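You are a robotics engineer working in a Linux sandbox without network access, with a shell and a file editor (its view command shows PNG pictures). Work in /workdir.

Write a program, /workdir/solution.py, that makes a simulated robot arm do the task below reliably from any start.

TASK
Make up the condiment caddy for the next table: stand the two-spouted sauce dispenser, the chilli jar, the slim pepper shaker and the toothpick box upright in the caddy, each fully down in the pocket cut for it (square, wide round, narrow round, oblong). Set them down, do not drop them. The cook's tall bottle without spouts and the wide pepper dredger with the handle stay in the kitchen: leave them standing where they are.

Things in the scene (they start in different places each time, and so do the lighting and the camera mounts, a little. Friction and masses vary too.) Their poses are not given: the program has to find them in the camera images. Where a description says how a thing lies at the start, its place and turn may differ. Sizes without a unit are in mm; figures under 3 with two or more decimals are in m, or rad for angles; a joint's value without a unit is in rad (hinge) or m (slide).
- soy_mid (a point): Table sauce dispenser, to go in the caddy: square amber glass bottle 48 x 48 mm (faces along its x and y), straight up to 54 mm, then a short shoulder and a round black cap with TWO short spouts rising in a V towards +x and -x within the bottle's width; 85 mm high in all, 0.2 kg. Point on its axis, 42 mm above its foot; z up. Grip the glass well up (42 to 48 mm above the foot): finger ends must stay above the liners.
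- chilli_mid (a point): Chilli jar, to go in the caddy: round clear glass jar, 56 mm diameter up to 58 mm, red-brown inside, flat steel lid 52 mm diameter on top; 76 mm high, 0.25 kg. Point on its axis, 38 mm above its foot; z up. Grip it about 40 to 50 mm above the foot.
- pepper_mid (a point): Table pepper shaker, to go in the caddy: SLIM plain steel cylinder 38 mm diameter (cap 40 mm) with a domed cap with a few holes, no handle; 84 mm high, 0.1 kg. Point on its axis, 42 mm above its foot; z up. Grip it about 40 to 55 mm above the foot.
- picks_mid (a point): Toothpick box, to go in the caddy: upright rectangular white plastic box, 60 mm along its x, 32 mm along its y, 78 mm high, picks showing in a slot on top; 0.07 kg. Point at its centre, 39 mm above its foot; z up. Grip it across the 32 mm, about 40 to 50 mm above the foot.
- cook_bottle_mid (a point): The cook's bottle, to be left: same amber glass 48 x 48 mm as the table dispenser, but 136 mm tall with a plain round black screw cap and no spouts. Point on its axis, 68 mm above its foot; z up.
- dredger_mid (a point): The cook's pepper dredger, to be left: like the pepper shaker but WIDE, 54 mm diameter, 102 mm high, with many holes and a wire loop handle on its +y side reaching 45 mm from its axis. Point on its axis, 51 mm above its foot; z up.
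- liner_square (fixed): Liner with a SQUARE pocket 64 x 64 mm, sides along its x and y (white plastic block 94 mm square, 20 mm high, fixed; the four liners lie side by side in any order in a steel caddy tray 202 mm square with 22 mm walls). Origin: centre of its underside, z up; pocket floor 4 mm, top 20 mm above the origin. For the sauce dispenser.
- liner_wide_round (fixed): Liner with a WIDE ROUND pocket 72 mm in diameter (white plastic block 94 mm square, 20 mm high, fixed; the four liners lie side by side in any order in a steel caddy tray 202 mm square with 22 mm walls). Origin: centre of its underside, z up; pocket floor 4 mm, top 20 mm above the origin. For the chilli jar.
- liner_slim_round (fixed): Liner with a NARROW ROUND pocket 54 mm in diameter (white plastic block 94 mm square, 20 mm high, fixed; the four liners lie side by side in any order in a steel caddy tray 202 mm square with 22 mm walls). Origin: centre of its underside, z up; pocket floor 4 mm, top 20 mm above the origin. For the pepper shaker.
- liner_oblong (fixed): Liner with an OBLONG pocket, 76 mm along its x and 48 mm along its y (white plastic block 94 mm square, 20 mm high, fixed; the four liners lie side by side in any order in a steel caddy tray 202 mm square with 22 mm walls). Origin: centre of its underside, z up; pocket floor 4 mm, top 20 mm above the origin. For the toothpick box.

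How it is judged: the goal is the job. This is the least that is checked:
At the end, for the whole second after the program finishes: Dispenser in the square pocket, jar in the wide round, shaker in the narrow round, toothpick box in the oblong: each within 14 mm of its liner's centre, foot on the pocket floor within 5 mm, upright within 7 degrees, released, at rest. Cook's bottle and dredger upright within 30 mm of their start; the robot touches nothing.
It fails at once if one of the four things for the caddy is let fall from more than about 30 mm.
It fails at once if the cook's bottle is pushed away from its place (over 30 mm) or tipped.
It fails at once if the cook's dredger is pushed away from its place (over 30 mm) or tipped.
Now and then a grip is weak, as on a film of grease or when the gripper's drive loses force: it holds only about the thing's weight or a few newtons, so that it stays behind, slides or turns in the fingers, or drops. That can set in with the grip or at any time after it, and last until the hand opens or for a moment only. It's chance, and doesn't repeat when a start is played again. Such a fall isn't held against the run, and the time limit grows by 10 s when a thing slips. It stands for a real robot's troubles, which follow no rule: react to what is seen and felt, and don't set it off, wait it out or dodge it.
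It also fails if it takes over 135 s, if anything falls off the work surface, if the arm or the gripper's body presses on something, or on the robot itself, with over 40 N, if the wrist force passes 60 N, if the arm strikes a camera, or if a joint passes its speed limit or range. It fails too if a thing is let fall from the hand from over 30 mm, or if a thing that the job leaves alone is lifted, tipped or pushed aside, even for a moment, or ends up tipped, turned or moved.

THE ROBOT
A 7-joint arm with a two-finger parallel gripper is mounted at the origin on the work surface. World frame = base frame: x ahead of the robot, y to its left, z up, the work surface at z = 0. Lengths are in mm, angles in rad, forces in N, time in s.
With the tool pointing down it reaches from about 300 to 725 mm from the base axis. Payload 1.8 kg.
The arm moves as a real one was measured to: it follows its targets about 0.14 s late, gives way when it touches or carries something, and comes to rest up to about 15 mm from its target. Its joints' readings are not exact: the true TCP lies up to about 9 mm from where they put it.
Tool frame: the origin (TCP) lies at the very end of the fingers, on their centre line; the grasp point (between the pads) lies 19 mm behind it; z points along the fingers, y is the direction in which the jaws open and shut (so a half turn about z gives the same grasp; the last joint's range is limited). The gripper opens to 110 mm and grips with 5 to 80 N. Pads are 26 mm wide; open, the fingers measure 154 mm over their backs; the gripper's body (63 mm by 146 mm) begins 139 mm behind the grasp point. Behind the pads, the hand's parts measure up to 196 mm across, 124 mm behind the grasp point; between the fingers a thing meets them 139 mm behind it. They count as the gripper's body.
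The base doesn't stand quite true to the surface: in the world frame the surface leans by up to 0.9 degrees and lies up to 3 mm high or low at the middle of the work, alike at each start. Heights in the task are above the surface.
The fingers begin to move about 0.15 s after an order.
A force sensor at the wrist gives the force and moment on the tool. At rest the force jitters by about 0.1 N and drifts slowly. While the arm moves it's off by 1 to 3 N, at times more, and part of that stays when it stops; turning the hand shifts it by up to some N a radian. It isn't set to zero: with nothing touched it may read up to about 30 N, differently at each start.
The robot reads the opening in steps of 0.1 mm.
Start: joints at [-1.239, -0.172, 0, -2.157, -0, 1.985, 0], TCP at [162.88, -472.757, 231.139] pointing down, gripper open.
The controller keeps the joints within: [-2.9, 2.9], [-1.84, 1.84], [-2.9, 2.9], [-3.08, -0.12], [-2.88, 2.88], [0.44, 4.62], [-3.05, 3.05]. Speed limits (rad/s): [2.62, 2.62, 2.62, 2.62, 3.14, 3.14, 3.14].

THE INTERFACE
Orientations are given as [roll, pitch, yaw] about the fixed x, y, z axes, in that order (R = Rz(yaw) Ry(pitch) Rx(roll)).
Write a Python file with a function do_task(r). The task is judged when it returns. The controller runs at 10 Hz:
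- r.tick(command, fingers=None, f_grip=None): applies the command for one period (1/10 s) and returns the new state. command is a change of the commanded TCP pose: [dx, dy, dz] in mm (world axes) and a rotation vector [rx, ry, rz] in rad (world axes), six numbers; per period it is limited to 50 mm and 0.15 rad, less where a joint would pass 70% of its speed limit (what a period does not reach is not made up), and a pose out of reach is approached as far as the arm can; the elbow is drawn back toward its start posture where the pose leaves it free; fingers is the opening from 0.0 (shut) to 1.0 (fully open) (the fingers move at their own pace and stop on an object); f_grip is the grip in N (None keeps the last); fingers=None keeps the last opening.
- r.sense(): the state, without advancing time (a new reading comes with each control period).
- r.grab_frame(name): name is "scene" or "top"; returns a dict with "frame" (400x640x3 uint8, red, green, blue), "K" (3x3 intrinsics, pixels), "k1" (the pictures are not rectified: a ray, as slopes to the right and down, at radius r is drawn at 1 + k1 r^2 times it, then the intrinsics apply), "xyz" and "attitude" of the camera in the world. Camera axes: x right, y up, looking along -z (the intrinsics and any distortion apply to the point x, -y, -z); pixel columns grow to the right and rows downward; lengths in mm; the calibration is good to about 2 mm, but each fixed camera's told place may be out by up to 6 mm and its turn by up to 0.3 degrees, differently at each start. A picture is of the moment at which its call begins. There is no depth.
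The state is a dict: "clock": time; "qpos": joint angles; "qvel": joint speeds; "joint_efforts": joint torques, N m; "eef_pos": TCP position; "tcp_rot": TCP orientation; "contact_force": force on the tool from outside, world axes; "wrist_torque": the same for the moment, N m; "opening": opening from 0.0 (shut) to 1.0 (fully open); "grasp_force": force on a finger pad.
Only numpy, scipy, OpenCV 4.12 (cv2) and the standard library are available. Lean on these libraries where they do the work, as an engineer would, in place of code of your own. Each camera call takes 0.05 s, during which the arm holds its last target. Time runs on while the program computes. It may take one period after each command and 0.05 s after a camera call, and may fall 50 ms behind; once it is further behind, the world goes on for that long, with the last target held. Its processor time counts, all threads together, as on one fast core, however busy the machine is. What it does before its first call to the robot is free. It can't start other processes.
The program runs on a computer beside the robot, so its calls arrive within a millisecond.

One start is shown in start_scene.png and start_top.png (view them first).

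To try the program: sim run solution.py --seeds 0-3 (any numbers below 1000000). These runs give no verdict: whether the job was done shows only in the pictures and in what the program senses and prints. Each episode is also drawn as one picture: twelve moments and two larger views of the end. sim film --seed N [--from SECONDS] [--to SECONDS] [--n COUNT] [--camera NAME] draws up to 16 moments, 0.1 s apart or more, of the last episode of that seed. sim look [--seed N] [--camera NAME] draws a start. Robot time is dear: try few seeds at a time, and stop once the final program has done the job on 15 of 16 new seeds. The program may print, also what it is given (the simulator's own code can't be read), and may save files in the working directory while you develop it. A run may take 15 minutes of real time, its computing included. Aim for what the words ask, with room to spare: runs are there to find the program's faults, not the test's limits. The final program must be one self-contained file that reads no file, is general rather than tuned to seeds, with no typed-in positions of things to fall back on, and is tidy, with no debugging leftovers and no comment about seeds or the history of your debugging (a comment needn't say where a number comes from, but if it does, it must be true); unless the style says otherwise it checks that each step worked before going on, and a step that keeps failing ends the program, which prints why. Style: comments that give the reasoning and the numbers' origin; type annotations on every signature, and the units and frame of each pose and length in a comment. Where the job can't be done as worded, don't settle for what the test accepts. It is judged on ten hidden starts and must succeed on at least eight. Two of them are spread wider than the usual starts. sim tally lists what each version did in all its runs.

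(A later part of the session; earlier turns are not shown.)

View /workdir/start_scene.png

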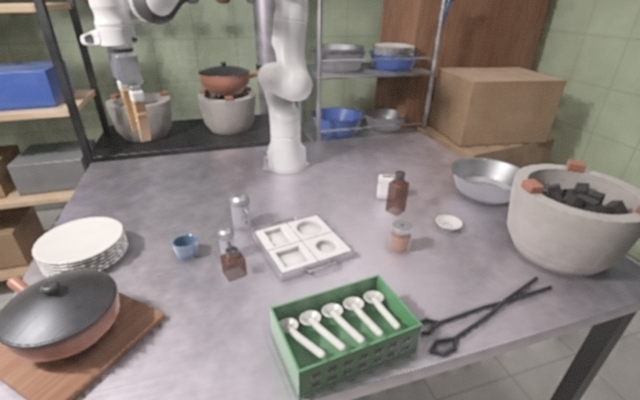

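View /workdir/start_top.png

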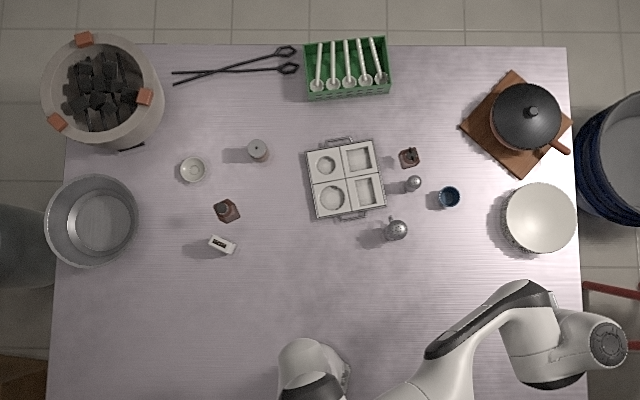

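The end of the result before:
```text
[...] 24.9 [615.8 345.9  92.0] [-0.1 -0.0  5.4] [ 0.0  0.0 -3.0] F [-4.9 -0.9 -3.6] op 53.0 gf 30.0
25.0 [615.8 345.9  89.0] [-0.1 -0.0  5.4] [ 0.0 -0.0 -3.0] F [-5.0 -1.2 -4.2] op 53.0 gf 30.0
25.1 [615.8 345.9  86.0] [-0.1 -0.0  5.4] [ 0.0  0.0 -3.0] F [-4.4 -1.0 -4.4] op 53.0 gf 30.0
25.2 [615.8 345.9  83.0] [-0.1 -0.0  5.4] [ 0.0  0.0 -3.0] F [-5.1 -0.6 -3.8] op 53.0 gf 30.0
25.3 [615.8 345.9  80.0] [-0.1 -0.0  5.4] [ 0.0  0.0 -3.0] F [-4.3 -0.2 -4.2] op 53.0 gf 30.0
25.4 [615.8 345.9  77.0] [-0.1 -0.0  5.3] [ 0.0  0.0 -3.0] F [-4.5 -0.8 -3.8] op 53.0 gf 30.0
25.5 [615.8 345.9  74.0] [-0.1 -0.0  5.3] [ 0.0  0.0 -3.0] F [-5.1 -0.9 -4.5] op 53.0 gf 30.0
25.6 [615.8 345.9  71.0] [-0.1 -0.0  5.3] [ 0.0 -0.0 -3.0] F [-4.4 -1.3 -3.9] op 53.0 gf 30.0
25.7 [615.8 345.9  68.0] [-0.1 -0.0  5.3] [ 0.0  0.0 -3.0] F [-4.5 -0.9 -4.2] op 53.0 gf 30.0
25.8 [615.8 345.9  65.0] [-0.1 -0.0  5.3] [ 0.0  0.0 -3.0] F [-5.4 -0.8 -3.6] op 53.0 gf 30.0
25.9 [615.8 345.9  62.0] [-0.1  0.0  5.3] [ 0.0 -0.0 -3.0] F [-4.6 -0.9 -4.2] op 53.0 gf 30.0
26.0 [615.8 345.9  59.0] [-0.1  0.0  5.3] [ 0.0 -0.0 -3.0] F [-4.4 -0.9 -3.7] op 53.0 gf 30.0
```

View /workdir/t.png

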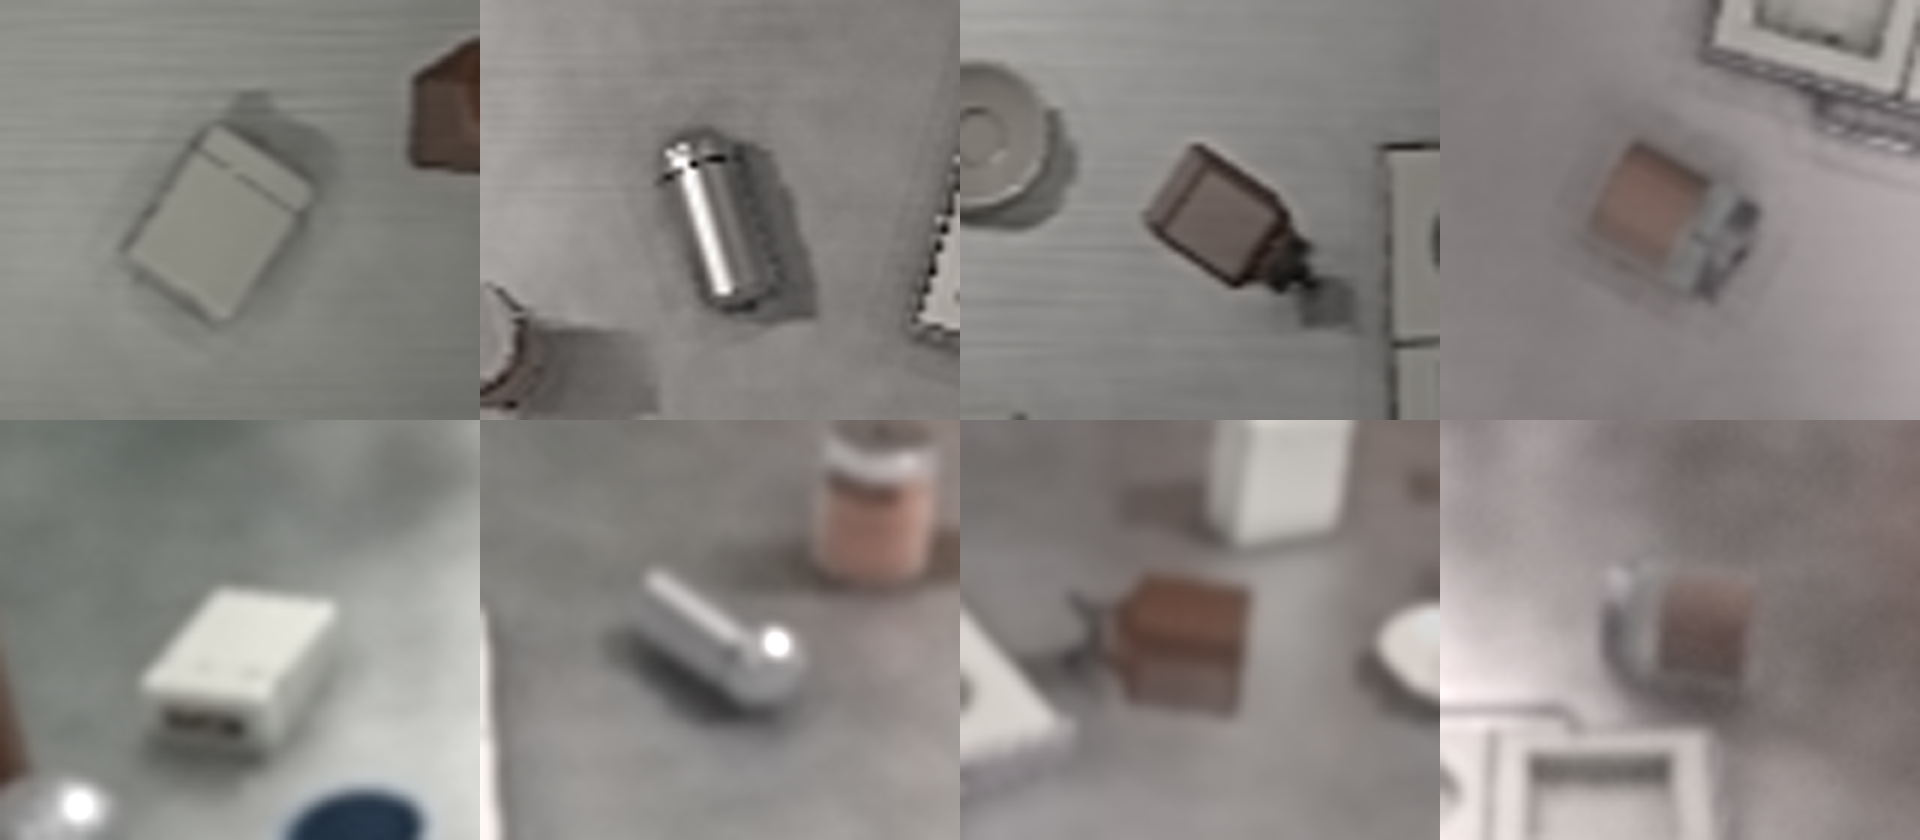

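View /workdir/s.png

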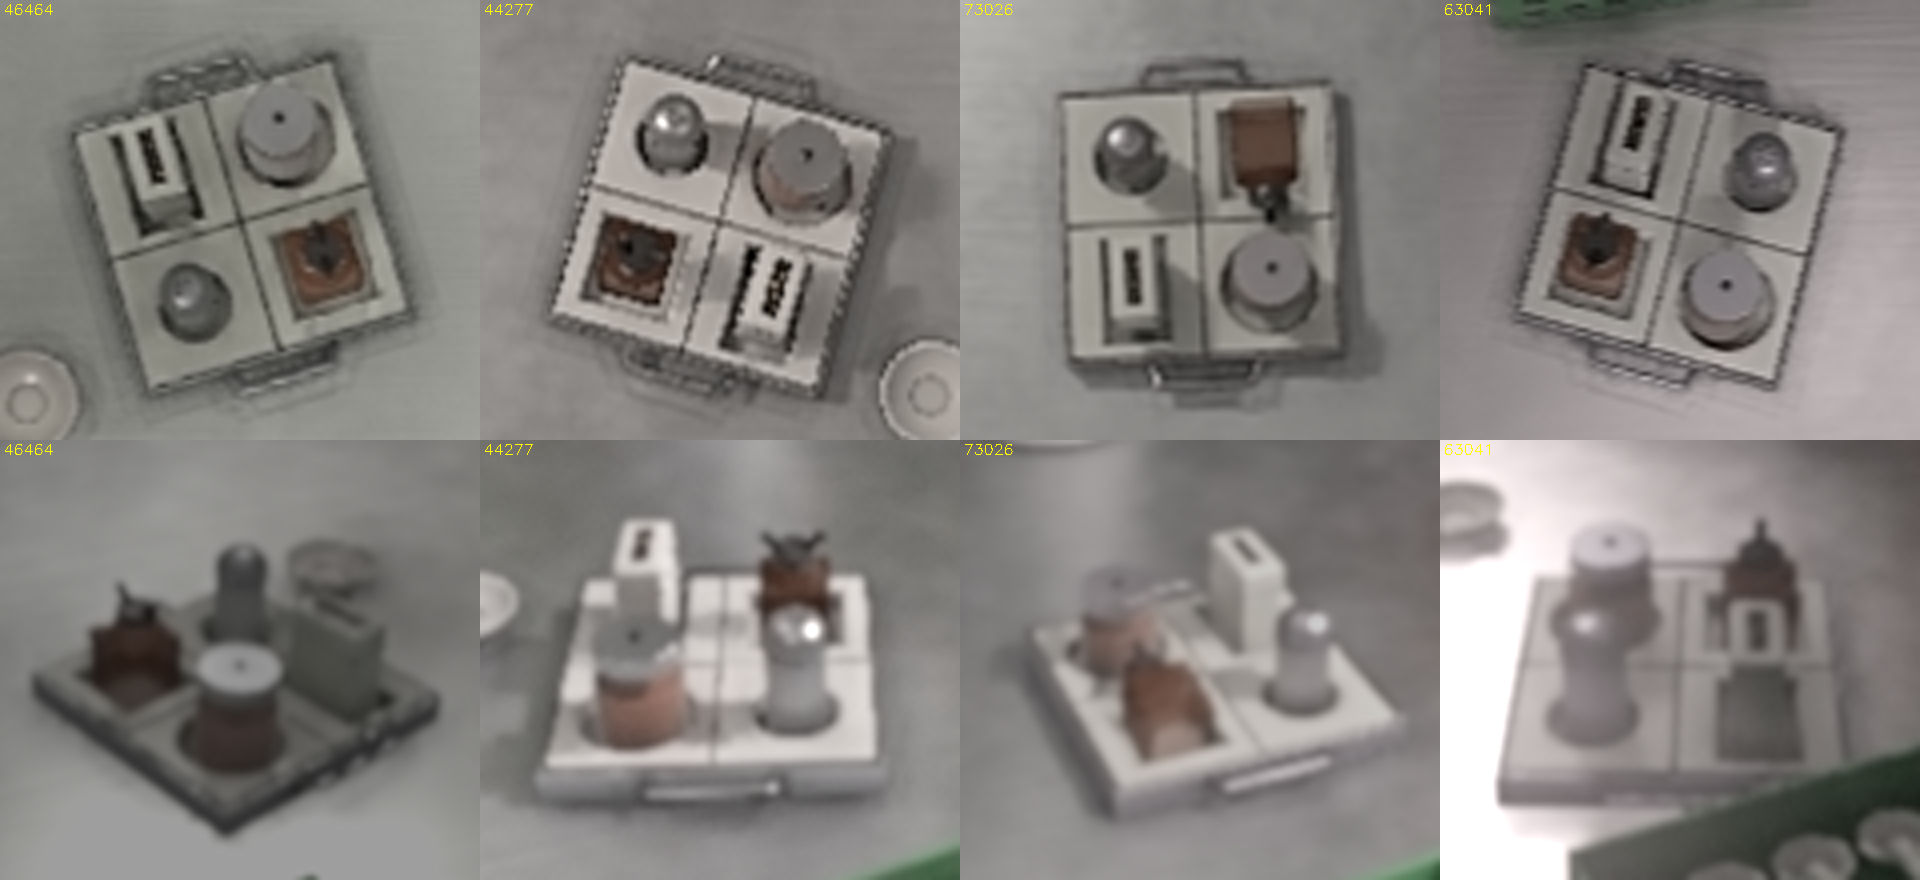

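```bash
cd /workdir; python3 show.py 63041 26.3 27.6 | cut -c1-120; cp data/run73026.pkl data/lay73026.pkl; for k in 46464 44277 63041; do cp data/run$k.pkl data/lay$k.pkl; done
python3 - <<'E'
s=open('p1.py').read()
s=s.replace('''    return Shape([glass, cap], [], [(WARM, 0.5, amber), (LIGHT, -0.2, ring(14, top)[::4])],
                 (48, 48, height), np.pi / 2)''','''    # The black cap is all that tells a standing bottle from a lying one, so it weighs much.
    black = ring(12, top - 3)[::4]
    return Shape([glass, cap], [], [(WARM, 0.8, amber), (WARM, -0.5, black), (LIGHT, -0.4, black)],
                 (48, 48, height), np.pi / 2)''')
s=s.replace('''        # Colours stay, and so do marks within a rim; a glint or a dark top does not.
        tints = [(c, w, tip(p)) for c, w, p in shape.tints if c == WARM or shape.rims]
        return Shape([tip(p) for p in shape.solids], [tip(p) for p in shape.rims], tints,
                     (shape.size[2], wide, thick), 2 * np.pi, lying=True)''','''        return Shape([tip(p) for p in shape.solids], [tip(p) for p in shape.rims],
                     [(c, w, tip(p)) for c, w, p in shape.tints], (shape.size[2], wide, thick), 2 * np.pi,
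                     marks=[(c, w, tip(p)) for c, w, p in shape.marks], lying=True)''')
s=s.replace('''    shoulder: float''','''    marks: list[tuple[int, float, Array]] = field(default_factory=list)  # tints on its top only
    shoulder: float''')
s=s.replace("return Shape([cap, body], [], glint, (room, room, height))","return Shape([cap, body], size=(room, room, height), marks=glint)")
a=s.index('    "picks": Shape(');b=s.index('    "chilli": Shape')
s=s[:a]+'''    "picks": Shape([np.vstack([rect(57, 29, 1), rect(57, 29, 77)])], [rect(57, 29, 77), rect(40, 11, 77)],
                   [], (60, 32, 78), np.pi,
                   [(LIGHT, -0.4, np.vstack([rect(30, 3, 77), rect(10, 3, 77)])),  # a dark slot in a white top
                    (LIGHT, 0.3, np.vstack([rect(49, 21, 77), rect(16, 21, 77)]))]),
'''+s[b:]
s=s.replace('''    parts += [tint(seen(points), channel, weight) for channel, weight, points in shape.tints
              if top_shows or channel == WARM]
''','''    parts += [tint(seen(points), channel, weight)
              for channel, weight, points in shape.tints + (shape.marks if top_shows else [])]
''')
open('p1.py','w').write(s)

s=open('p2.py').read()
s=s.replace('''        self.first_cues: dict[str, Array] = {}  # from before anything was moved
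        self.blurred = self.coloured = np.empty(0)
''','''        self.first_cues: dict[str, Array] = {}  # from before anything was moved
        self.news: dict[str, Array] = {}  # the cues, less most of the first ones
        self.coloured = np.empty(0)
''')
s=s.replace('''        self.first_cues = self.first_cues or self.cues
''','''        self.first_cues = self.first_cues or self.cues
        self.news = {name: self.cues[name] - 0.7 * self.first_cues[name] for name in pictures}
''').replace('''        self.blurred = blur(self.cues["top"])\n''','')
s=s.replace('''def refine(self, shape: Shape, pose: Array) -> tuple[Array, float]:
        """Best pose within about 10 mm of `pose`, and its score in the top picture.
''','''def refine(self, shape: Shape, pose: Array, cues: dict[str, Array]) -> tuple[Array, float]:
        """Best pose within about 10 mm of `pose` in the feature pictures `cues`, and its score in the top one.
''').replace("template.scores(self.cues[name], self.shifts","template.scores(cues[name], self.shifts").replace('.score(self.cues["top"])','.score(cues["top"])')
a=s.index("    def peaks(");b=s.index("        offsets = square_grid((TILE")
s=s[:a]+'''    def peaks(self, shape: Shape, cues: dict[str, Array], count: int, step: float) -> list[Array]:
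        """The `count` best separate poses of `shape` in the top one of `cues`, on a grid of `step` mm."""
        soft = blur(cues["top"])
'''+s[b:]
s=s.replace("template.scores(cues, shifts)\n                found","template.scores(soft, shifts)\n                found")
s=s.replace("self.refine(CADDY, peak) for peak in self.peaks(CADDY, 6, step=5.0)","self.refine(CADDY, peak, self.cues) for peak in self.peaks(CADDY, self.cues, 6, 5.0)")
s=s.replace('''def rate(self, shape: Shape, pose: Array) -> Find:
        """Refine `pose` and score it in both pictures."""
        pose, score = self.refine(shape, pose)''','''def rate(self, shape: Shape, pose: Array, cues: dict[str, Array]) -> Find:
        """Refine `pose` and score it in both feature pictures."""
        pose, score = self.refine(shape, pose, cues)''').replace('self.template("scene", shape, pose), self.cues["scene"], 1.5','self.template("scene", shape, pose), cues["scene"], 1.5')
a=s.index("    def rate_newcomer");b=s.index("    def find_things")
s=s[:a]+s[b:]
s=s.replace("self.peaks(shape, 24)","self.peaks(shape, self.cues, 24, 4.0)").replace("self.rate(shape, peak)","self.rate(shape, peak, self.cues)")
a=s.index('        """For each pixel of the top picture');b=s.index("        for find in known:")
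s=s[:a]+'''        """For each pixel of the top picture, the distance (pixels) to the edge of a large unknown thing."""
        soft = blur(self.cues["top"])
        edges = cv2.resize(np.hypot(soft[..., EDGE_COS], soft[..., EDGE_SIN]), None,
                           fx=1 / ZOOM, fy=1 / ZOOM, interpolation=cv2.INTER_AREA)
        mask = (edges > 0.36).astype(np.uint8)
'''+s[b:]
s=s.replace('''        return cv2.distanceTransform(1 - mask, cv2.DIST_L2, 3)''','''        # Pots, bowls and boards are large both ways; an item's shadow or a streak in the steel is not.
        _, labels, boxes, _ = cv2.connectedComponentsWithStats(mask)
        sides = np.sort(boxes[:, [cv2.CC_STAT_WIDTH, cv2.CC_STAT_HEIGHT]])
        large = (sides[:, 0] > 20) & (sides[:, 1] > 42)
        return cv2.distanceTransform(1 - mask * large[labels], cv2.DIST_L2, 3)''')
open('p2.py','w').write(s)

s=open('p3.py').read()
s=s.replace("eyes.refine(find.shape, find.pose)","eyes.refine(find.shape, find.pose, eyes.cues)")
s=s.replace('''        if apart(pose, self.at_first[name].pose) < 25 and not shape.lying:
            return self.eyes.rate(shape, pose)
        return self.eyes.rate_newcomer(shape, pose)
''','''        # Away from its first place, only what is new in the pictures can be the item.
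        at_first_place = apart(pose, self.at_first[name].pose) < 25
        return self.eyes.rate(shape, pose, self.eyes.cues if at_first_place else self.eyes.news)
''').replace("self.eyes.peaks(shape, 20, step=5.0, only_new=True)","self.eyes.peaks(shape, self.eyes.news, 20, 5.0)")
s=s.replace('''    merit: float  # mainly the free room round the fingers, mm''','''    risk: float  # near 0 with plenty of room round the fingers, 1 with none''')
s=s.replace('''        # The pictures do not say which two sides have the handles, so all four get the room.
        self.tray = [Find(CADDY, caddy), Find(HANDLES, caddy), Find(HANDLES, caddy + [0, 0, np.pi / 2, 0])]''','''        # In the pictures, the oblong pocket always points at the two sides that have the handles.
        self.tray = [Find(CADDY, caddy), Find(HANDLES, np.r_[caddy[:2], pockets["picks"][2], 0])]''')
s=s.replace('''grasps.append(Grasp(yaw, width, gap, min(room, 34) + 0.4 * min(unknown, 30) - 100 * blocked))''','''grasps.append(Grasp(yaw, width, gap, np.exp(-room / 6) + 0.2 * np.exp(-unknown / 6) + 100 * blocked))''')
s=s.replace('''        def tightness(grasp: Grasp) -> float:
            return float(np.exp(-grasp.merit / 6))

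''','').replace("tightness(take) + tightness(put)","take.risk + put.risk").replace("0.03 * (take.width","0.15 * (take.width").replace("g.gap, g.merit)","g.gap, -6*np.log(g.risk))")
s=s.replace("from the order whose tightest moments have most room","from the order that has least risk in all")
s=s.replace('''    def check_hold(self) -> None:
        """Raise if the opening shows that the item has slid to a narrower part or is gone."""
''','''    def check_not_gone(self) -> None:
        """Raise if the fingers have shut on nothing."""
        if self.arm.opening < EMPTY:
            raise Setback(f"{self.in_hand} is gone from the fingers")

    def check_hold(self) -> None:
        """Raise if the opening shows that the item has slid to a narrower part or is gone."""
''').replace("arm.opening < 12","arm.opening < EMPTY").replace("MAX_SETBACKS = 5\n","MAX_SETBACKS = 5\nEMPTY = 12.0  # an opening (mm) too small for any part by which an item can hang\n")
s=s.replace("speed=150, gain=DESCENT_GAIN)\n        arm.settle(2.5, 6)","speed=150, watch=self.check_not_gone, gain=DESCENT_GAIN)\n        arm.settle(2.5, 6, self.check_not_gone)").replace("arm.lower_until_touch(seated[2] - 7)","arm.lower_until_touch(seated[2] - 7, self.check_not_gone)")
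s=s.replace('''        for _ in range(3):
            self.close_in''','''        ask_camera = True
        for _ in range(3):
            self.close_in''')
s=s.replace('''                if self.eyes.has_slid(SHAPES[name], arm.tcp - [0, 0, tips], pose[2], fingers + arm.tcp):
                    raise Setback(f"{name} slid down in the fingers")''','''                if ask_camera and self.eyes.has_slid(SHAPES[name], arm.tcp - [0, 0, tips], pose[2], fingers + arm.tcp):
                    ask_camera = False  # if the background misled it, it would do so again
                    raise Setback(f"{name} seems to have slid down in the fingers")''')
s=s.replace('''                arm.lower_until_touch(foot[2] + tips - 2)
                self.release(grasp.width + 2 * grasp.gap)
''','''                self.set_down(name, foot, tips, grasp.width + 2 * grasp.gap)
''')
s=s.replace('''    def lift(self''','''    def set_down(self, name: str, foot: Array, tips: float, opening: float) -> None:
        """Lower an item that may have slid onto `foot` (mm, world) and open to `opening` (mm).

        `tips` is how high (mm) the TCP was above the item's foot when it was gripped.
        """
        clear = foot + [0, 0, SHAPES[name].size[2] + 10]  # it cannot hang down by more than its height
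        if self.arm.goal[2] > clear[2]:
            self.arm.move(clear, speed=120, gain=DESCENT_GAIN)
        self.arm.lower_until_touch(foot[2] + tips - 4)
        self.release(opening)

    def lift(self''')
a=s.index("        # It cannot hang from");b=s.index("        layout.things[name] = Find(SHAPES[name], np.r_[spot, origin")
s=s[:a]+"        self.set_down(name, self.calibration.on_table(spot, base), TIP_HEIGHT - 8, width + 16)\n"+s[b:]
s=s.replace("np.arange(-0.8, 0.81, 0.2)","np.linspace(-0.6, 0.6, 7)")
s=s.replace('''        foot_in_hand = leaning''','''        self.check_grip()
        foot_in_hand = leaning''')
open('p3.py','w').write(s)
s=open('tv.py').read().replace("e.refine(V.CADDY,c)","e.refine(V.CADDY,c,e.cues)").replace("e.side_match","XX");open('tv.py','w').write(s)
E
cat p1.py p2.py p3.py > v.py; export OMP_NUM_THREADS=1 OPENBLAS_NUM_THREADS=1
cat > rev2.py <<'E'
from v import *
import pickle,sys
M=[]
for k,name,t in ((46464,'picks',28.2),(44277,'pepper',27.5),(73026,'soy',27.7),(63041,'chilli',36.6)):
    log,fr=pickle.load(open(f'data/lay{k}.pkl','rb'))
    class F:
        i=0
        def grab_frame(s,n): s.i+=1;return fr[s.i-1][1]
        def sense(s): return fr[s.i][2]
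        def tick(s,*a): return fr[s.i][2]
    r=F();j=Job(r);M.append(np.where((j.layout.clutter==0)[...,None],[0,0,255],fr[0][1]['frame']))
    print(k,'empty',[round(float(j.match(n,SHAPES[n],p).score),2) for n,p in j.layout.pockets.items()],'first',[round(float(j.at_first[n].score),2) for n in POCKETS])
    r.i=next(i for i,f in enumerate(fr) if f[2]['clock']>t and f[0]=='top');j.eyes.look();old=j.layout.things.pop(name);j.search(name,j.match(name,old.shape,old.pose))
    r.i=len(fr)-8;j.eyes.look()
    print('  full',[(round(float(f.score),2),(f.pose-p)[:2].round(1).tolist()) for n,p in j.layout.pockets.items() for f in [j.match(n,SHAPES[n],p)]])
    for name in ('soy','pepper','chilli'):
      j.layout.things={n:Find(SHAPES[n],p) for n,p in j.layout.pockets.items() if n!=name};j.search(name,j.match(name,SHAPES[name],j.layout.pockets[name]))
cv2.imwrite('t.png',np.vstack([np.hstack(M[:2]),np.hstack(M[2:])]).astype(np.uint8))
E
python3 rev2.py | sed 's/np.float64//g'; python3 tv.py 'range(72)' > o.txt; grep -oE '^[0-9]+|[a-z]+ [0-9./]+![^a-z]*|NONE' o.txt| xargs; for k in soy cook; do grep -oE "$k [0-9./]+" o.txt | sort -t/ -k2 | head -5 | xargs; done
```

View /workdir/pics/part_0_4.png

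```text
26.4 [615.8 345.9  47.0] [-0.1  0.0  5.3] [ 0.0 -0.0 -3.0] F [-5.5 -0.2 -4.4] op 53.0 gf 30.0
26.5 [615.8 345.9  44.0] [-0.1  0.0  5.3] [ 0.0 -0.0 -3.0] F [-5.3 -0.5 -3.8] op 53.0 gf 30.0
26.6 [615.8 345.9  41.0] [-0.1  0.0  5.2] [ 0.0 -0.0 -3.0] F [-5.0 -0.9 -3.8] op 53.0 gf 30.0
26.7 [615.8 345.9  38.0] [-0.1  0.0  5.2] [ 0.0 -0.0 -3.0] F [-4.5 -0.3 -4.2] op 53.0 gf 30.0
26.8 [615.8 345.9  35.0] [-0.1  0.0  5.2] [ 0.0 -0.0 -3.0] F [-4.3 -0.8 -4.6] op 53.0 gf 30.0
26.9 [615.8 345.9  32.0] [-0.1  0.0  5.2] [ 0.0 -0.0 -3.0] F [-4.8 -0.3 -3.9] op 53.0 gf 30.0
27.0 [615.8 345.9  29.0] [-0.1  0.0  5.2] [ 0.0 -0.0 -2.0] F [-4.6 -0.2 -3.8] op 53.0 gf 30.0
27.1 [615.8 345.9  27.0] [-0.1  0.0  4.3] [ 0.0 -0.0 -0.0] F [-5.9 -0.8  1.6] op 53.0 gf 30.0
27.2 [615.8 345.9  27.0] [-0.1  0.0  2.0] [ 0.0  0.0 -0.1] F [-4.9 -0.4 -3.1] op 53.0 gf 30.0
27.3 [615.8 345.9  27.0] [0.4 0.2 2.2] [-0.2 -0.1 -0.2] F [-4.6 -0.6 -2.9] op 53.0 gf 30.0
27.4 [615.8 345.9  27.0] [0.4 0.2 2.2] [-0.1 -0.1 -0.2] F [-4.7 -0.6 -2.8] op 53.0 gf 30.0
27.5 [615.8 345.9  27.0] [0.4 0.2 2.2] [-0.1 -0.0 -0.2] F [-4.8 -0.8 -2.8] op 53.0 gf 30.0
27.6 [615.8 345.9  27.0] [0.4 0.2 2.2] [-0.1 -0.1 -0.2] F [-4.9 -0.8 -2.9] op 53.0 gf 30.0
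46464 empty [0.19, 0.16, 0.22, 0.16] first [2.61, 1.07, 1.32, 1.68]
search picks [((78, 60, 32), [432.5, -266.3, 5.7, 0.0], 1.09), ((78, 60, 32), [428.3, -271.7, 5.7, 0.0], 1.0), ((78, 60, 32), [430.5, -269.1, 8.8, 0.0], 0.83), ((78, 60, 32), [427.1, -271.7, 8.7, 0.0], 0.65)]
  full [(2.32, [0.0, 0.4]), (0.86, [2.0, 3.6]), (0.67, [3.6, 2.4]), (1.43, [1.6, -2.0])]
search soy [((48, 48, 85), [494.7, 42.1, 0.3, 6.0], 2.34), ((85, 48, 48), [479.5, 37.9, 3.4, 22.0], 1.56), ((85, 48, 48), [503.5, 24.7, 5.0, 22.0], 1.52), ((85, 48, 48), [512.1, 45.9, 0.2, 22.0], 1.49)]
search pepper [((40, 40, 84), [459.1, 139.1, 0.0, 6.0], 0.69), ((84, 40, 40), [584.3, 161.1, 0.3, 22.0], 0.44), ((84, 40, 40), [524.9, 476.7, 4.6, 0.0], 0.4), ((84, 40, 40), [587.9, 444.9, 3.6, 0.0], 0.3)]
search chilli [((56, 56, 76), [586.7, 75.5, 0.0, 6.0], 0.86), ((76, 56, 56), [514.1, 56.5, 0.5, 22.0], 0.71), ((76, 56, 56), [584.7, 153.1, 0.3, 22.0], 0.54), ((76, 56, 56), [514.1, 49.7, 3.6, 22.0], 0.49)]
44277 empty [0.18, 0.2, 0.24, 0.15] first [2.47, 1.2, 0.93, 2.02]
search pepper [((84, 40, 40), [520.1, 91.5, 0.4, 0.0], 0.67), ((84, 40, 40), [515.3, 87.9, 3.5, 0.0], 0.61), ((84, 40, 40), [503.5, 72.9, 3.4, 0.0], 0.6), ((40, 40, 84), [489.1, 87.9, 0.0, 0.0], 0.55)]
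  full [(2.09, [0.4, -0.4]), (0.74, [4.0, 2.8]), (0.78, [4.0, 0.0]), (1.63, [1.6, -0.8])]
search soy [((48, 48, 85), [498.9, -62.1, 1.4, 6.0], 2.06), ((85, 48, 48), [482.9, -59.1, 2.9, 22.0], 1.58), ((85, 48, 48), [514.3, -65.9, 6.1, 22.0], 1.45), ((85, 48, 48), [509.7, -44.5, 1.2, 22.0], 1.37)]
search pepper [((40, 40, 84), [593.7, -89.3, 0.0, 6.0], 0.78), ((40, 40, 84), [609.9, -92.1, 0.0, 22.0], 0.54), ((40, 40, 84), [684.5, -182.9, 0.0, 0.0], 0.48), ((84, 40, 40), [726.9, -226.9, 2.4, 0.0], 0.38)]
search chilli [((56, 56, 76), [567.5, -179.3, 0.0, 6.0], 0.74), ((76, 56, 56), [514.9, -43.3, 0.7, 22.0], 0.66), ((56, 56, 76), [448.5, -374.1, 0.0, 0.0], 0.47), ((76, 56, 56), [443.3, 229.5, 3.0, 0.0], 0.45)]
73026 empty [0.18, 0.15, 0.26, 0.12] first [2.63, 1.01, 1.4, 1.35]
search soy [((85, 48, 48), [542.9, 160.3, 4.1, 0.0], 2.37), ((48, 48, 85), [553.3, 176.1, 1.0, 0.0], 1.82), ((85, 48, 48), [567.7, 166.9, 5.7, 0.0], 1.66), ((85, 48, 48), [560.1, 187.1, 1.0, 0.0], 1.65)]
  full [(1.56, [3.2, -0.8]), (0.68, [4.4, 0.8]), (0.97, [4.4, 2.4]), (1.69, [1.6, 0.4])]
search soy [((85, 48, 48), [537.1, -56.7, 3.2, 22.0], 2.14), ((85, 48, 48), [568.1, -54.3, 0.0, 22.0], 1.59), ((48, 48, 85), [550.9, -55.1, 0.1, 6.0], 1.56), ((85, 48, 48), [557.7, -40.3, 1.6, 22.0], 1.32)]
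search pepper [((40, 40, 84), [544.7, 43.5, 0.0, 6.0], 0.98), ((40, 40, 84), [465.5, 5.3, 0.0, 22.0], 0.57), ((40, 40, 84), [412.1, -37.5, 0.0, 22.0], 0.35), ((84, 40, 40), [485.7, 484.1, 4.3, 0.0], 0.35)]
search chilli [((76, 56, 56), [519.7, -47.1, 2.7, 22.0], 0.71), ((76, 56, 56), [520.3, -79.5, 5.2, 22.0], 0.6), ((76, 56, 56), [520.5, -48.3, 5.9, 22.0], 0.6), ((56, 56, 76), [503.1, -68.9, 0.0, 22.0], np.float32(0.52))]
63041 empty [0.1, 0.17, 0.19, 0.09] first [2.68, 0.99, 1.44, 1.69]
search chilli [((76, 56, 56), [459.3, 35.1, 4.2, 0.0], 1.08), ((76, 56, 56), [479.9, 62.1, 0.9, 0.0], 0.83), ((76, 56, 56), [460.3, 49.5, 2.6, 0.0], 0.81), ((76, 56, 56), [461.9, 53.9, 5.7, 0.0], 0.7)]
  full [(2.29, [5.6, 0.4]), (0.64, [1.6, 3.6]), (0.87, [-2.0, 2.4]), (1.72, [-3.6, -0.8])]
search soy [((48, 48, 85), [583.1, -41.3, 1.2, 6.0], 2.29), ((85, 48, 48), [570.9, -36.7, 2.8, 22.0], 1.66), ((85, 48, 48), [597.5, -46.1, 6.0, 22.0], 1.58), ((85, 48, 48), [587.9, -42.1, 9.0, 22.0], 1.24)]
search pepper [((40, 40, 84), [638.7, -159.3, 0.0, 6.0], 0.86), ((84, 40, 40), [702.1, -75.3, 6.0, 22.0], 0.47), ((84, 40, 40), [676.9, -155.5, 3.4, 22.0], 0.36), ((84, 40, 40), [663.1, -158.5, 3.4, 22.0], 0.33)]
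search chilli [((56, 56, 76), [550.9, -129.9, 0.0, 6.0], 0.64), ((76, 56, 56), [603.3, -62.1, 5.3, 22.0], 0.53), ((76, 56, 56), [693.3, -48.3, 4.2, 22.0], 0.41), ((56, 56, 76), [443.5, 358.5, 0.0, 0.0], 0.41)]
0 1 2 3 4 5 6 7 8 9 10 dish 0.67/0.22![ 439. -367.]N 11 12 13 14 15 16 17 18 19 20 21 dred 0.91/0.22![424. 404.][793. 10.] 22 23 dred 0.81/0.12![ 380. -261.][792. 4.] 24 25 pepp 0.75/0.20![569. 276.][430. 270.] dred 0.81/0.20![440. 278.][785. 7.] 26 27 28 29 30 31 32 33 34 35 36 37 38 39 40 41 42 43 chil 0.75/0.22![519. 276.][ 464. -388.] 44 45 dred 0.58/0.04![346. 619.][802. 2.] 46 47 48 49 50 51 52 53 54 dish 0.70/0.25![432. 368.]N 55 56 57 pepp 0.70/0.17![607. 362.][ 460. -410.] dred 1.14/0.17![ 471. -415.][603. 347.] 58 59 60 61 62 dred 0.94/0.25![584. 368.][792. 10.] 63 64 65 dred 0.75/0.19![387. 276.][791. 7.] 66 67 68 69 70 71
soy 2.10/0.75 soy 2.07/0.85 soy 2.18/0.91 soy 2.49/1.10 soy 2.20/1.15
cook 2.52/1.22 cook 2.44/1.46 cook 2.84/1.46 cook 2.66/1.53 cook 2.38/1.60
```

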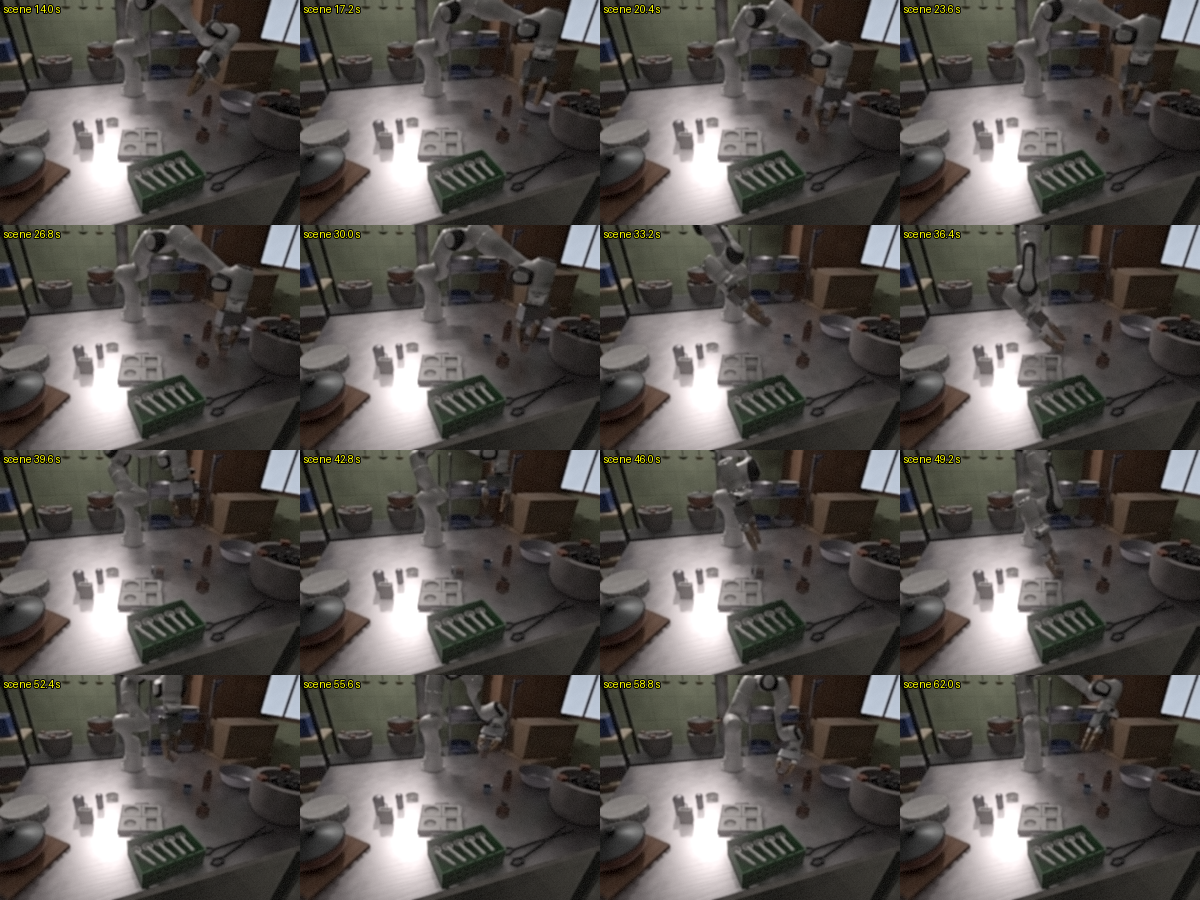

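```bash
cd /workdir; python3 - <<'E'
from tv import *
from v import *
D=allsets();L=[]
for i,xy in ((45,(458,-404)),(23,(380,-261)),(25,(440,278)),(65,(387,276)),(57,(607,360)),(43,(519,276))):
    e=Eyes(Fake(D[i]));e.look();c=e.find_caddy();e.add_landmark(CADDY,c,22,9);e.calibration.solve();n='pepper' if i==57 else 'chilli' if i==43 else 'dredger';sh=SHAPES[n]
    f=e.rate(sh,np.r_[xy,0,0.],e.cues);t=e.template('top',sh,f.pose)
    pk=e.peaks(sh,e.cues,30,4.);print(i,f.pose,f.score,t.score(e.cues['top']),t.edges_only().score(e.cues['top']),[k for k,p in enumerate(pk) if apart(p,xy)<20])
    col=[]
    for cam in('top','scene'):
        t=e.template(cam,sh,f.pose,1.5).edges_only();p=t.pixels.mean(0).round();a=cv2.resize(cv2.getRectSubPix(D[i][cam]['frame'],(45,45),tuple(p)),None,fx=7,fy=7,interpolation=cv2.INTER_CUBIC);a=np.clip(a*130/np.median(a),0,255).astype(np.uint8)
        for q in t.pixels:cv2.circle(a,tuple(((q-p+22.5)*7).astype(int)),1,(0,255,0))
        col.append(a)
    L.append(np.vstack(col))
cv2.imwrite('s.png',np.hstack(L)[...,::-1])
E
```

View /workdir/s.png

```bash
cd /workdir; python3 - <<'E'
from tv import *
from v import *
R=pickle.load(open('data/res.pkl','rb'));D=allsets();M=[]
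for i in (0,3,4,14,43,65):
    e=Eyes(Fake(D[i]));e.look();c,P,T,e.calibration=R[i][2]
    m=e.clutter_map([Find(SHAPES[n],p) for n,p in T.items()]+[Find(CADDY,c)]);M.append(np.where((m==0)[...,None],[255,0,0],D[i]['top']['frame']))
cv2.imwrite('t.png',np.vstack([np.hstack(M[i:i+2]) for i in (0,2,4)]).astype(np.uint8)[...,::-1])
E
```

View /workdir/t.png

```text
45 [ 453.2 -400.8    0.     0. ] 0.4948395140469074 0.4276229441165924 0.24642540514469147 [9]
23 [ 380.  -260.6    0.     0. ] 0.8175677508115768 0.551999568939209 0.47168052196502686 [5]
25 [440.4 278.4   0.    0. ] 0.8077101141214371 0.6143949627876282 0.5241645574569702 [3]
65 [387. 276.   0.   0.] 0.7612050592899322 0.5198418498039246 0.369205117225647 [3]
57 [607.4 361.6   0.    0. ] 0.693993616104126 0.6030042171478271 0.49837037920951843 [0]
43 [519. 276.   0.   0.] 0.7500535786151885 0.3676970303058624 0.3461974859237671 [13]
```

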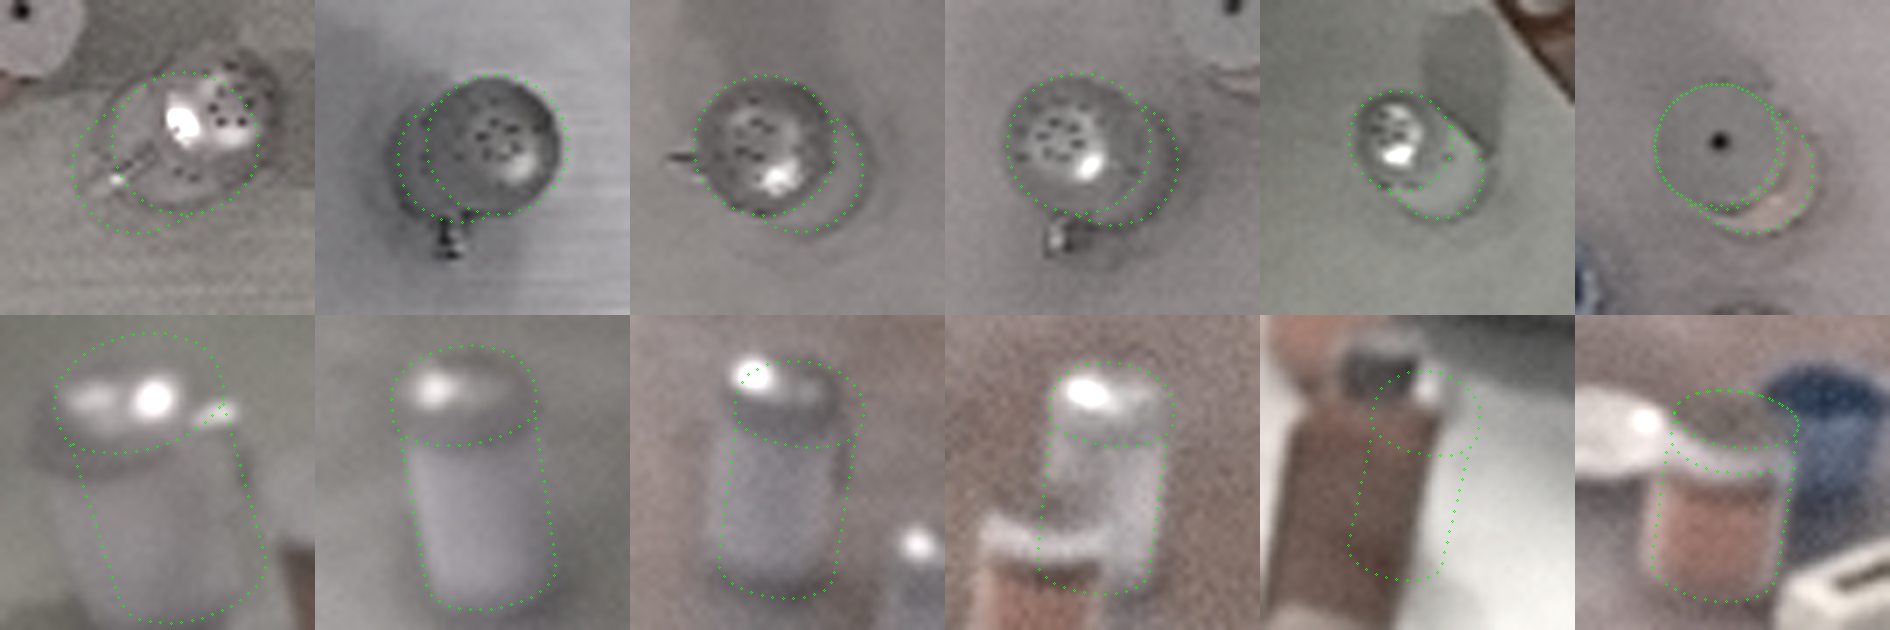

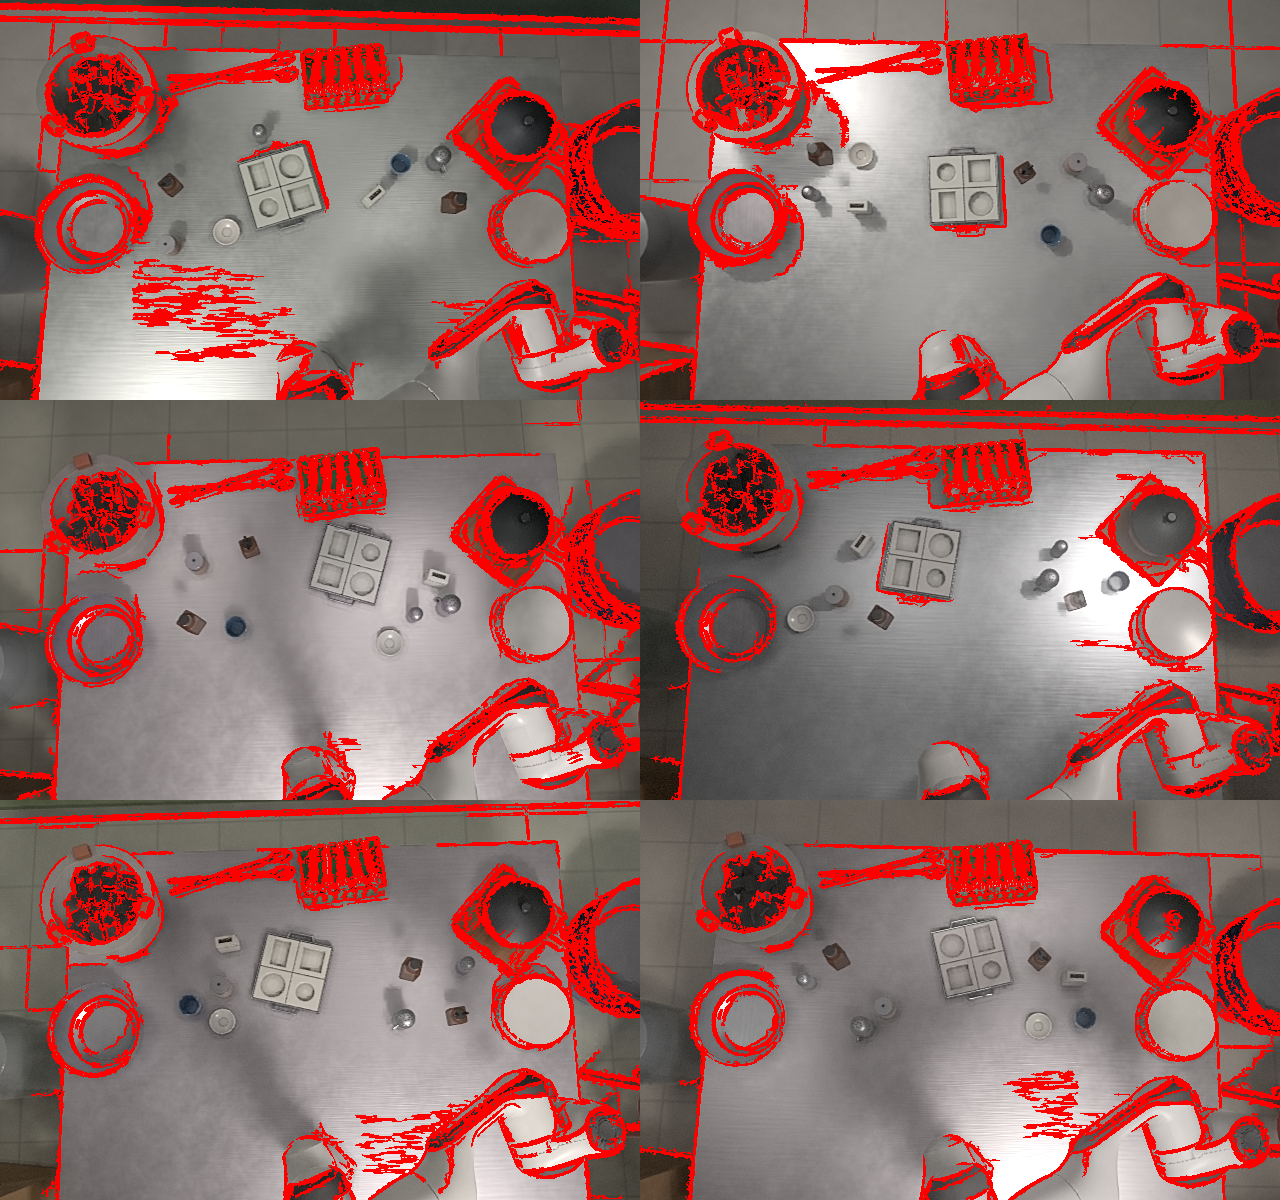

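```bash
cd /workdir; python3 - <<'E'
s=open('p2.py').read()
s=s.replace("True, 0, thickness=9)","True, 0, thickness=int(6 + find.shape.radius / 7))  # and its shadow")
s=s.replace("self.peaks(shape, self.cues, 24, 4.0)","self.peaks(shape, self.cues, 40, 4.0)").replace("peaks[:6 if shape.period else 12]]","peaks[:5 if shape.period else 20]]")
s=s.replace("- max(clutter - 0.15, 0))","- 1.5 * max(clutter - 0.2, 0))")
s=s.replace('''REACH = (270.0, 820.0)  # distance from the base axis within which things are looked for, mm
''','''# Things are looked for in front of the arm, a little beyond its range of 300 to 725 mm (mm, world).
REACH = (270.0, 820.0)  # from the base axis
AHEAD, ASIDE = 250.0, 570.0  # least x, and largest size of y
''').replace("    return point[0] > 250 - slack and REACH[0] - slack < np.hypot(*point[:2]) < REACH[1] + slack","""    return (point[0] > AHEAD - slack and abs(point[1]) < ASIDE + slack
            and REACH[0] - slack < np.hypot(*point[:2]) < REACH[1] + slack)""")
s=s.replace('''                template = self.template(name, shape, pose + [0, 0, angle, 0])
                template = template if step == 2 else template.edges_only()
''','''                template = self.template(name, shape, pose + [0, 0, angle, 0]).edges_only()
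''')
open('p2.py','w').write(s)
s=open('p3.py').read()
s=s.replace('''    def review(self) -> None:
        """Swing the arm out of the view, and check every item against where it should be."""''','''    def review(self, doubtful: str | None) -> None:
        """Swing the arm out of the view and check every item; the `doubtful` one is searched for in any case."""''')
a=s.index("        # How well an item can match");b=s.index("        print('review'")
s=s[:a]+'''        # In a pocket, the angular items keep over 80 % of their first score, the faint round ones over 50 %.
        lost = [name for name, find in checked.items() if name == doubtful or apart(find.pose, things[name].pose) > 10
                or find.score < (0.7 if find.shape.period else 0.4) * self.at_first[name].score]
'''+s[b:]
s=s.replace('''            try:
                lying = [name for name in POCKETS if layout.things[name].shape.lying]
                if lying:
                    self.stand_up(lying[0])
                while not lying and not all(map(layout.is_home, POCKETS)):
                    self.transfer(*layout.next_move())
            except Setback as setback:
                print(f"Looking again: {setback}")
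                self.put_down_nearby()
            self.review()
''','''            name = next((name for name in POCKETS if layout.things[name].shape.lying), None)
            try:
                if name:
                    self.stand_up(name)
                else:
                    while not all(map(layout.is_home, POCKETS)):
                        name, take, put = layout.next_move()
                        self.transfer(name, take, put)
                name = None
            except Setback as setback:
                print(f"Looking again: {setback}")
                self.put_down_nearby()
            self.review(name)
''')
open('p3.py','w').write(s)
s=open('tv.py').read().replace("pickle.load(open('data/looks.pkl','rb'))","pickle.load(open('data/looks.pkl','rb'))+pickle.load(open('data/looks2.pkl','rb'))");open('tv.py','w').write(s)
E
sed -i 's/self.review()/self.review(None)/' knock.py
cat p1.py p2.py p3.py > v.py; export OMP_NUM_THREADS=1 OPENBLAS_NUM_THREADS=1
for s in $(seq 200 259); do sim look --seed $s --camera top; sim look --seed $s --camera scene; done | sed -n '1p;$p' | tee o2.txt; a=$(head -1 o2.txt | grep -oE '[0-9]+'); python3 mklook.py $a $((a+120)) data/looks2.pkl >/dev/null; python3 tv.py 'range(132)' > o.txt; head -1 o.txt; grep -oE '^[0-9]+|[a-z]+ [0-9./]+![^a-z]*|[a-z_]+ NONE' o.txt| xargs; grep -oE "cad [0-9./]+" o.txt | sort | head -4 | xargs;  python3 rev2.py | sed 's/np.float64//g' | cut -c1-170
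```

```text
picture: /workdir/pics/look_139.png
picture: /workdir/pics/look_258.png
0 2.0 4.5s cad 1.25 lm 7 0.6 [-0.9  0.9  4.5] soy 2.60/1.92 cook 2.69/1.86 pick 1.68/1.12 chil 1.06/0.35 pepp 1.33/0.88 dred 1.14/0.55 cup 2.23/1.78 dish 1.13/0.68 
0 1 2 3 4 5 6 dred 0.90/0.22![445. 314.][788. 4.] 7 8 9 10 dish 0.67/0.22![ 439. -367.]N 11 chil 0.85/0.22![408. 416.][507. 315.] 12 13 14 15 16 17 18 19 20 21 22 23 dred 0.81/0.19![ 378. -256.][801. -80.] 24 25 pepp 0.65/0.18![570. 276.][438. 273.] dred 0.81/0.18![440. 278.][562. 265.] 26 dred 0.85/0.23![ 586. -219.][796. 0.] 27 28 29 30 31 32 33 34 35 36 37 38 39 40 41 42 43 chil 0.75/0.22![519. 276.][ 464. -388.] 44 45 dred 0.54/0.00![802. 2.][ 796. -135.] 46 47 48 49 50 51 52 53 54 dish 0.70/0.25![432. 368.]N 55 56 57 pepp 0.69/0.16![608. 362.][ 460. -410.] dred 1.14/0.16![ 471. -415.][603. 347.] 58 59 60 61 62 dred 0.94/0.22![584. 368.][792. 10.] 63 64 65 dred 0.74/0.24![388. 282.][790. 12.] 66 67 68 69 70 71 72 73 74 75 76 77 78 79 80 81 82 83 84 85 86 87 88 89 90 91 92 93 94 95 96 97 dred 0.89/0.22![ 621. -411.][ 796. -135.] 98 99 100 101 chil 0.50/0.03![421. 393.][546. 377.] 102 103 104 105 106 107 dred 0.88/0.23![ 612. -360.][788. 3.] dish 0.68/0.23![634. 387.]N 108 109 110 111 112 113 114 115 116 117 118 119 120 121 122 123 124 dred 0.84/0.09![633. 382.][788. 3.] 125 126 chil 0.90/0.07![ 498. -190.][507. 275.] 127 128 129 130 131
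cad 1.09 cad 1.10 cad 1.10 cad 1.11
46464 empty [0.19, 0.16, 0.22, 0.16] first [2.61, 1.07, 1.32, 1.68]
search picks [((78, 60, 32), [432.5, -266.3, 5.7, 0.0], 1.09), ((78, 60, 32), [427.1, -271.7, 5.6, 0.0], 0.84), ((78, 60, 32), [430.5, -269.1, 8.8, 0.0], 0.83), ((78, 60,
  full [(2.32, [0.0, 0.4]), (0.86, [2.0, 3.6]), (0.67, [3.6, 2.4]), (1.43, [1.6, -2.0])]
search soy [((48, 48, 85), [494.7, 42.1, 0.3, 6.0], 2.34), ((85, 48, 48), [503.5, 24.7, 5.0, 22.0], 1.52), ((85, 48, 48), [496.9, 51.7, 1.9, 22.0], 1.21), ((85, 48, 48), 
search pepper [((40, 40, 84), [459.1, 139.1, 0.0, 6.0], 0.69), ((84, 40, 40), [584.3, 161.1, 0.3, 22.0], 0.44), ((84, 40, 40), [584.5, 135.9, 1.9, 22.0], 0.36), ((40, 40,
search chilli [((56, 56, 76), [586.7, 75.5, 0.0, 6.0], 0.86), ((76, 56, 56), [514.1, 58.1, 0.4, 22.0], 0.69), ((76, 56, 56), [590.7, 154.3, 0.3, 22.0], 0.45), ((56, 56, 7
44277 empty [0.18, 0.2, 0.24, 0.15] first [2.46, 1.2, 0.93, 2.02]
search pepper [((84, 40, 40), [520.1, 91.5, 0.4, 0.0], 0.67), ((84, 40, 40), [515.3, 87.9, 3.5, 0.0], 0.61), ((84, 40, 40), [503.5, 72.9, 3.4, 0.0], 0.6), ((40, 40, 84), 
  full [(2.09, [0.4, 0.0]), (0.74, [4.0, 2.8]), (0.78, [4.0, 0.0]), (1.63, [1.6, -0.8])]
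search soy [((48, 48, 85), [498.5, -62.9, 1.3, 6.0], 2.09), ((85, 48, 48), [482.9, -59.1, 2.9, 22.0], 1.58), ((85, 48, 48), [509.7, -44.5, 1.2, 22.0], 1.37), ((85, 48, 48
search pepper [((40, 40, 84), [593.7, -89.3, 0.0, 6.0], 0.78), ((40, 40, 84), [609.5, -91.7, 0.0, 22.0], 0.53), ((40, 40, 84), [678.5, -181.7, 0.0, 0.0], 0.39), ((84, 40,
search chilli [((56, 56, 76), [567.5, -179.3, 0.0, 6.0], 0.74), ((56, 56, 76), [448.5, -374.1, 0.0, 0.0], 0.47), ((76, 56, 56), [443.3, 229.1, 3.0, 0.0], 0.46), ((76, 56,
73026 empty [0.18, 0.15, 0.26, 0.12] first [2.63, 1.01, 1.4, 1.35]
search soy [((85, 48, 48), [542.9, 160.3, 4.1, 0.0], 2.37), ((48, 48, 85), [553.3, 176.1, 1.0, 0.0], 1.82), ((85, 48, 48), [567.7, 166.5, 5.7, 0.0], 1.67), ((85, 48, 48),
  full [(1.56, [3.2, -0.8]), (0.68, [4.4, 0.8]), (0.96, [2.0, 2.0]), (1.69, [1.6, 0.4])]
search soy [((85, 48, 48), [537.1, -56.7, 3.2, 22.0], 2.14), ((85, 48, 48), [568.1, -54.3, 0.0, 22.0], 1.59), ((48, 48, 85), [560.9, -55.1, 0.1, 6.0], 1.52), ((85, 48, 48
search pepper [((40, 40, 84), [544.7, 43.5, 0.0, 6.0], 0.98), ((40, 40, 84), [465.5, 5.3, 0.0, 22.0], 0.57), ((84, 40, 40), [480.9, 487.7, 4.3, 0.0], 0.4), ((40, 40, 84),
search chilli [((76, 56, 56), [509.7, -47.1, 2.9, 22.0], 0.65), ((76, 56, 56), [520.3, -79.5, 5.2, 22.0], 0.6), ((76, 56, 56), [520.5, -48.3, 5.9, 22.0], 0.6), ((56, 56, 
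63041 empty [0.12, 0.17, 0.19, 0.07] first [2.68, 0.99, 1.44, 1.69]
search chilli [((76, 56, 56), [459.3, 35.1, 4.2, 0.0], 1.08), ((76, 56, 56), [479.9, 62.1, 0.9, 0.0], 0.83), ((76, 56, 56), [458.3, 49.9, 2.6, 0.0], 0.81), ((76, 56, 56),
  full [(2.29, [5.6, 0.4]), (0.64, [1.6, 3.6]), (0.87, [-2.4, 2.4]), (1.72, [-3.6, -0.8])]
search soy [((48, 48, 85), [583.1, -41.3, 1.2, 6.0], 2.29), ((85, 48, 48), [570.9, -36.7, 2.8, 22.0], 1.66), ((85, 48, 48), [597.5, -46.1, 6.0, 22.0], 1.58), ((85, 48, 48
search pepper [((40, 40, 84), [638.7, -159.3, 0.0, 6.0], 0.86), ((84, 40, 40), [702.5, -75.3, 6.0, 22.0], 0.47), ((84, 40, 40), [676.9, -155.5, 3.4, 22.0], 0.36), ((84, 4
search chilli [((56, 56, 76), [550.9, -129.5, 0.0, 6.0], 0.64), ((76, 56, 56), [598.9, -64.5, 5.1, 22.0], 0.57), ((76, 56, 56), [693.3, -48.3, 4.2, 22.0], 0.41), ((56, 56
```

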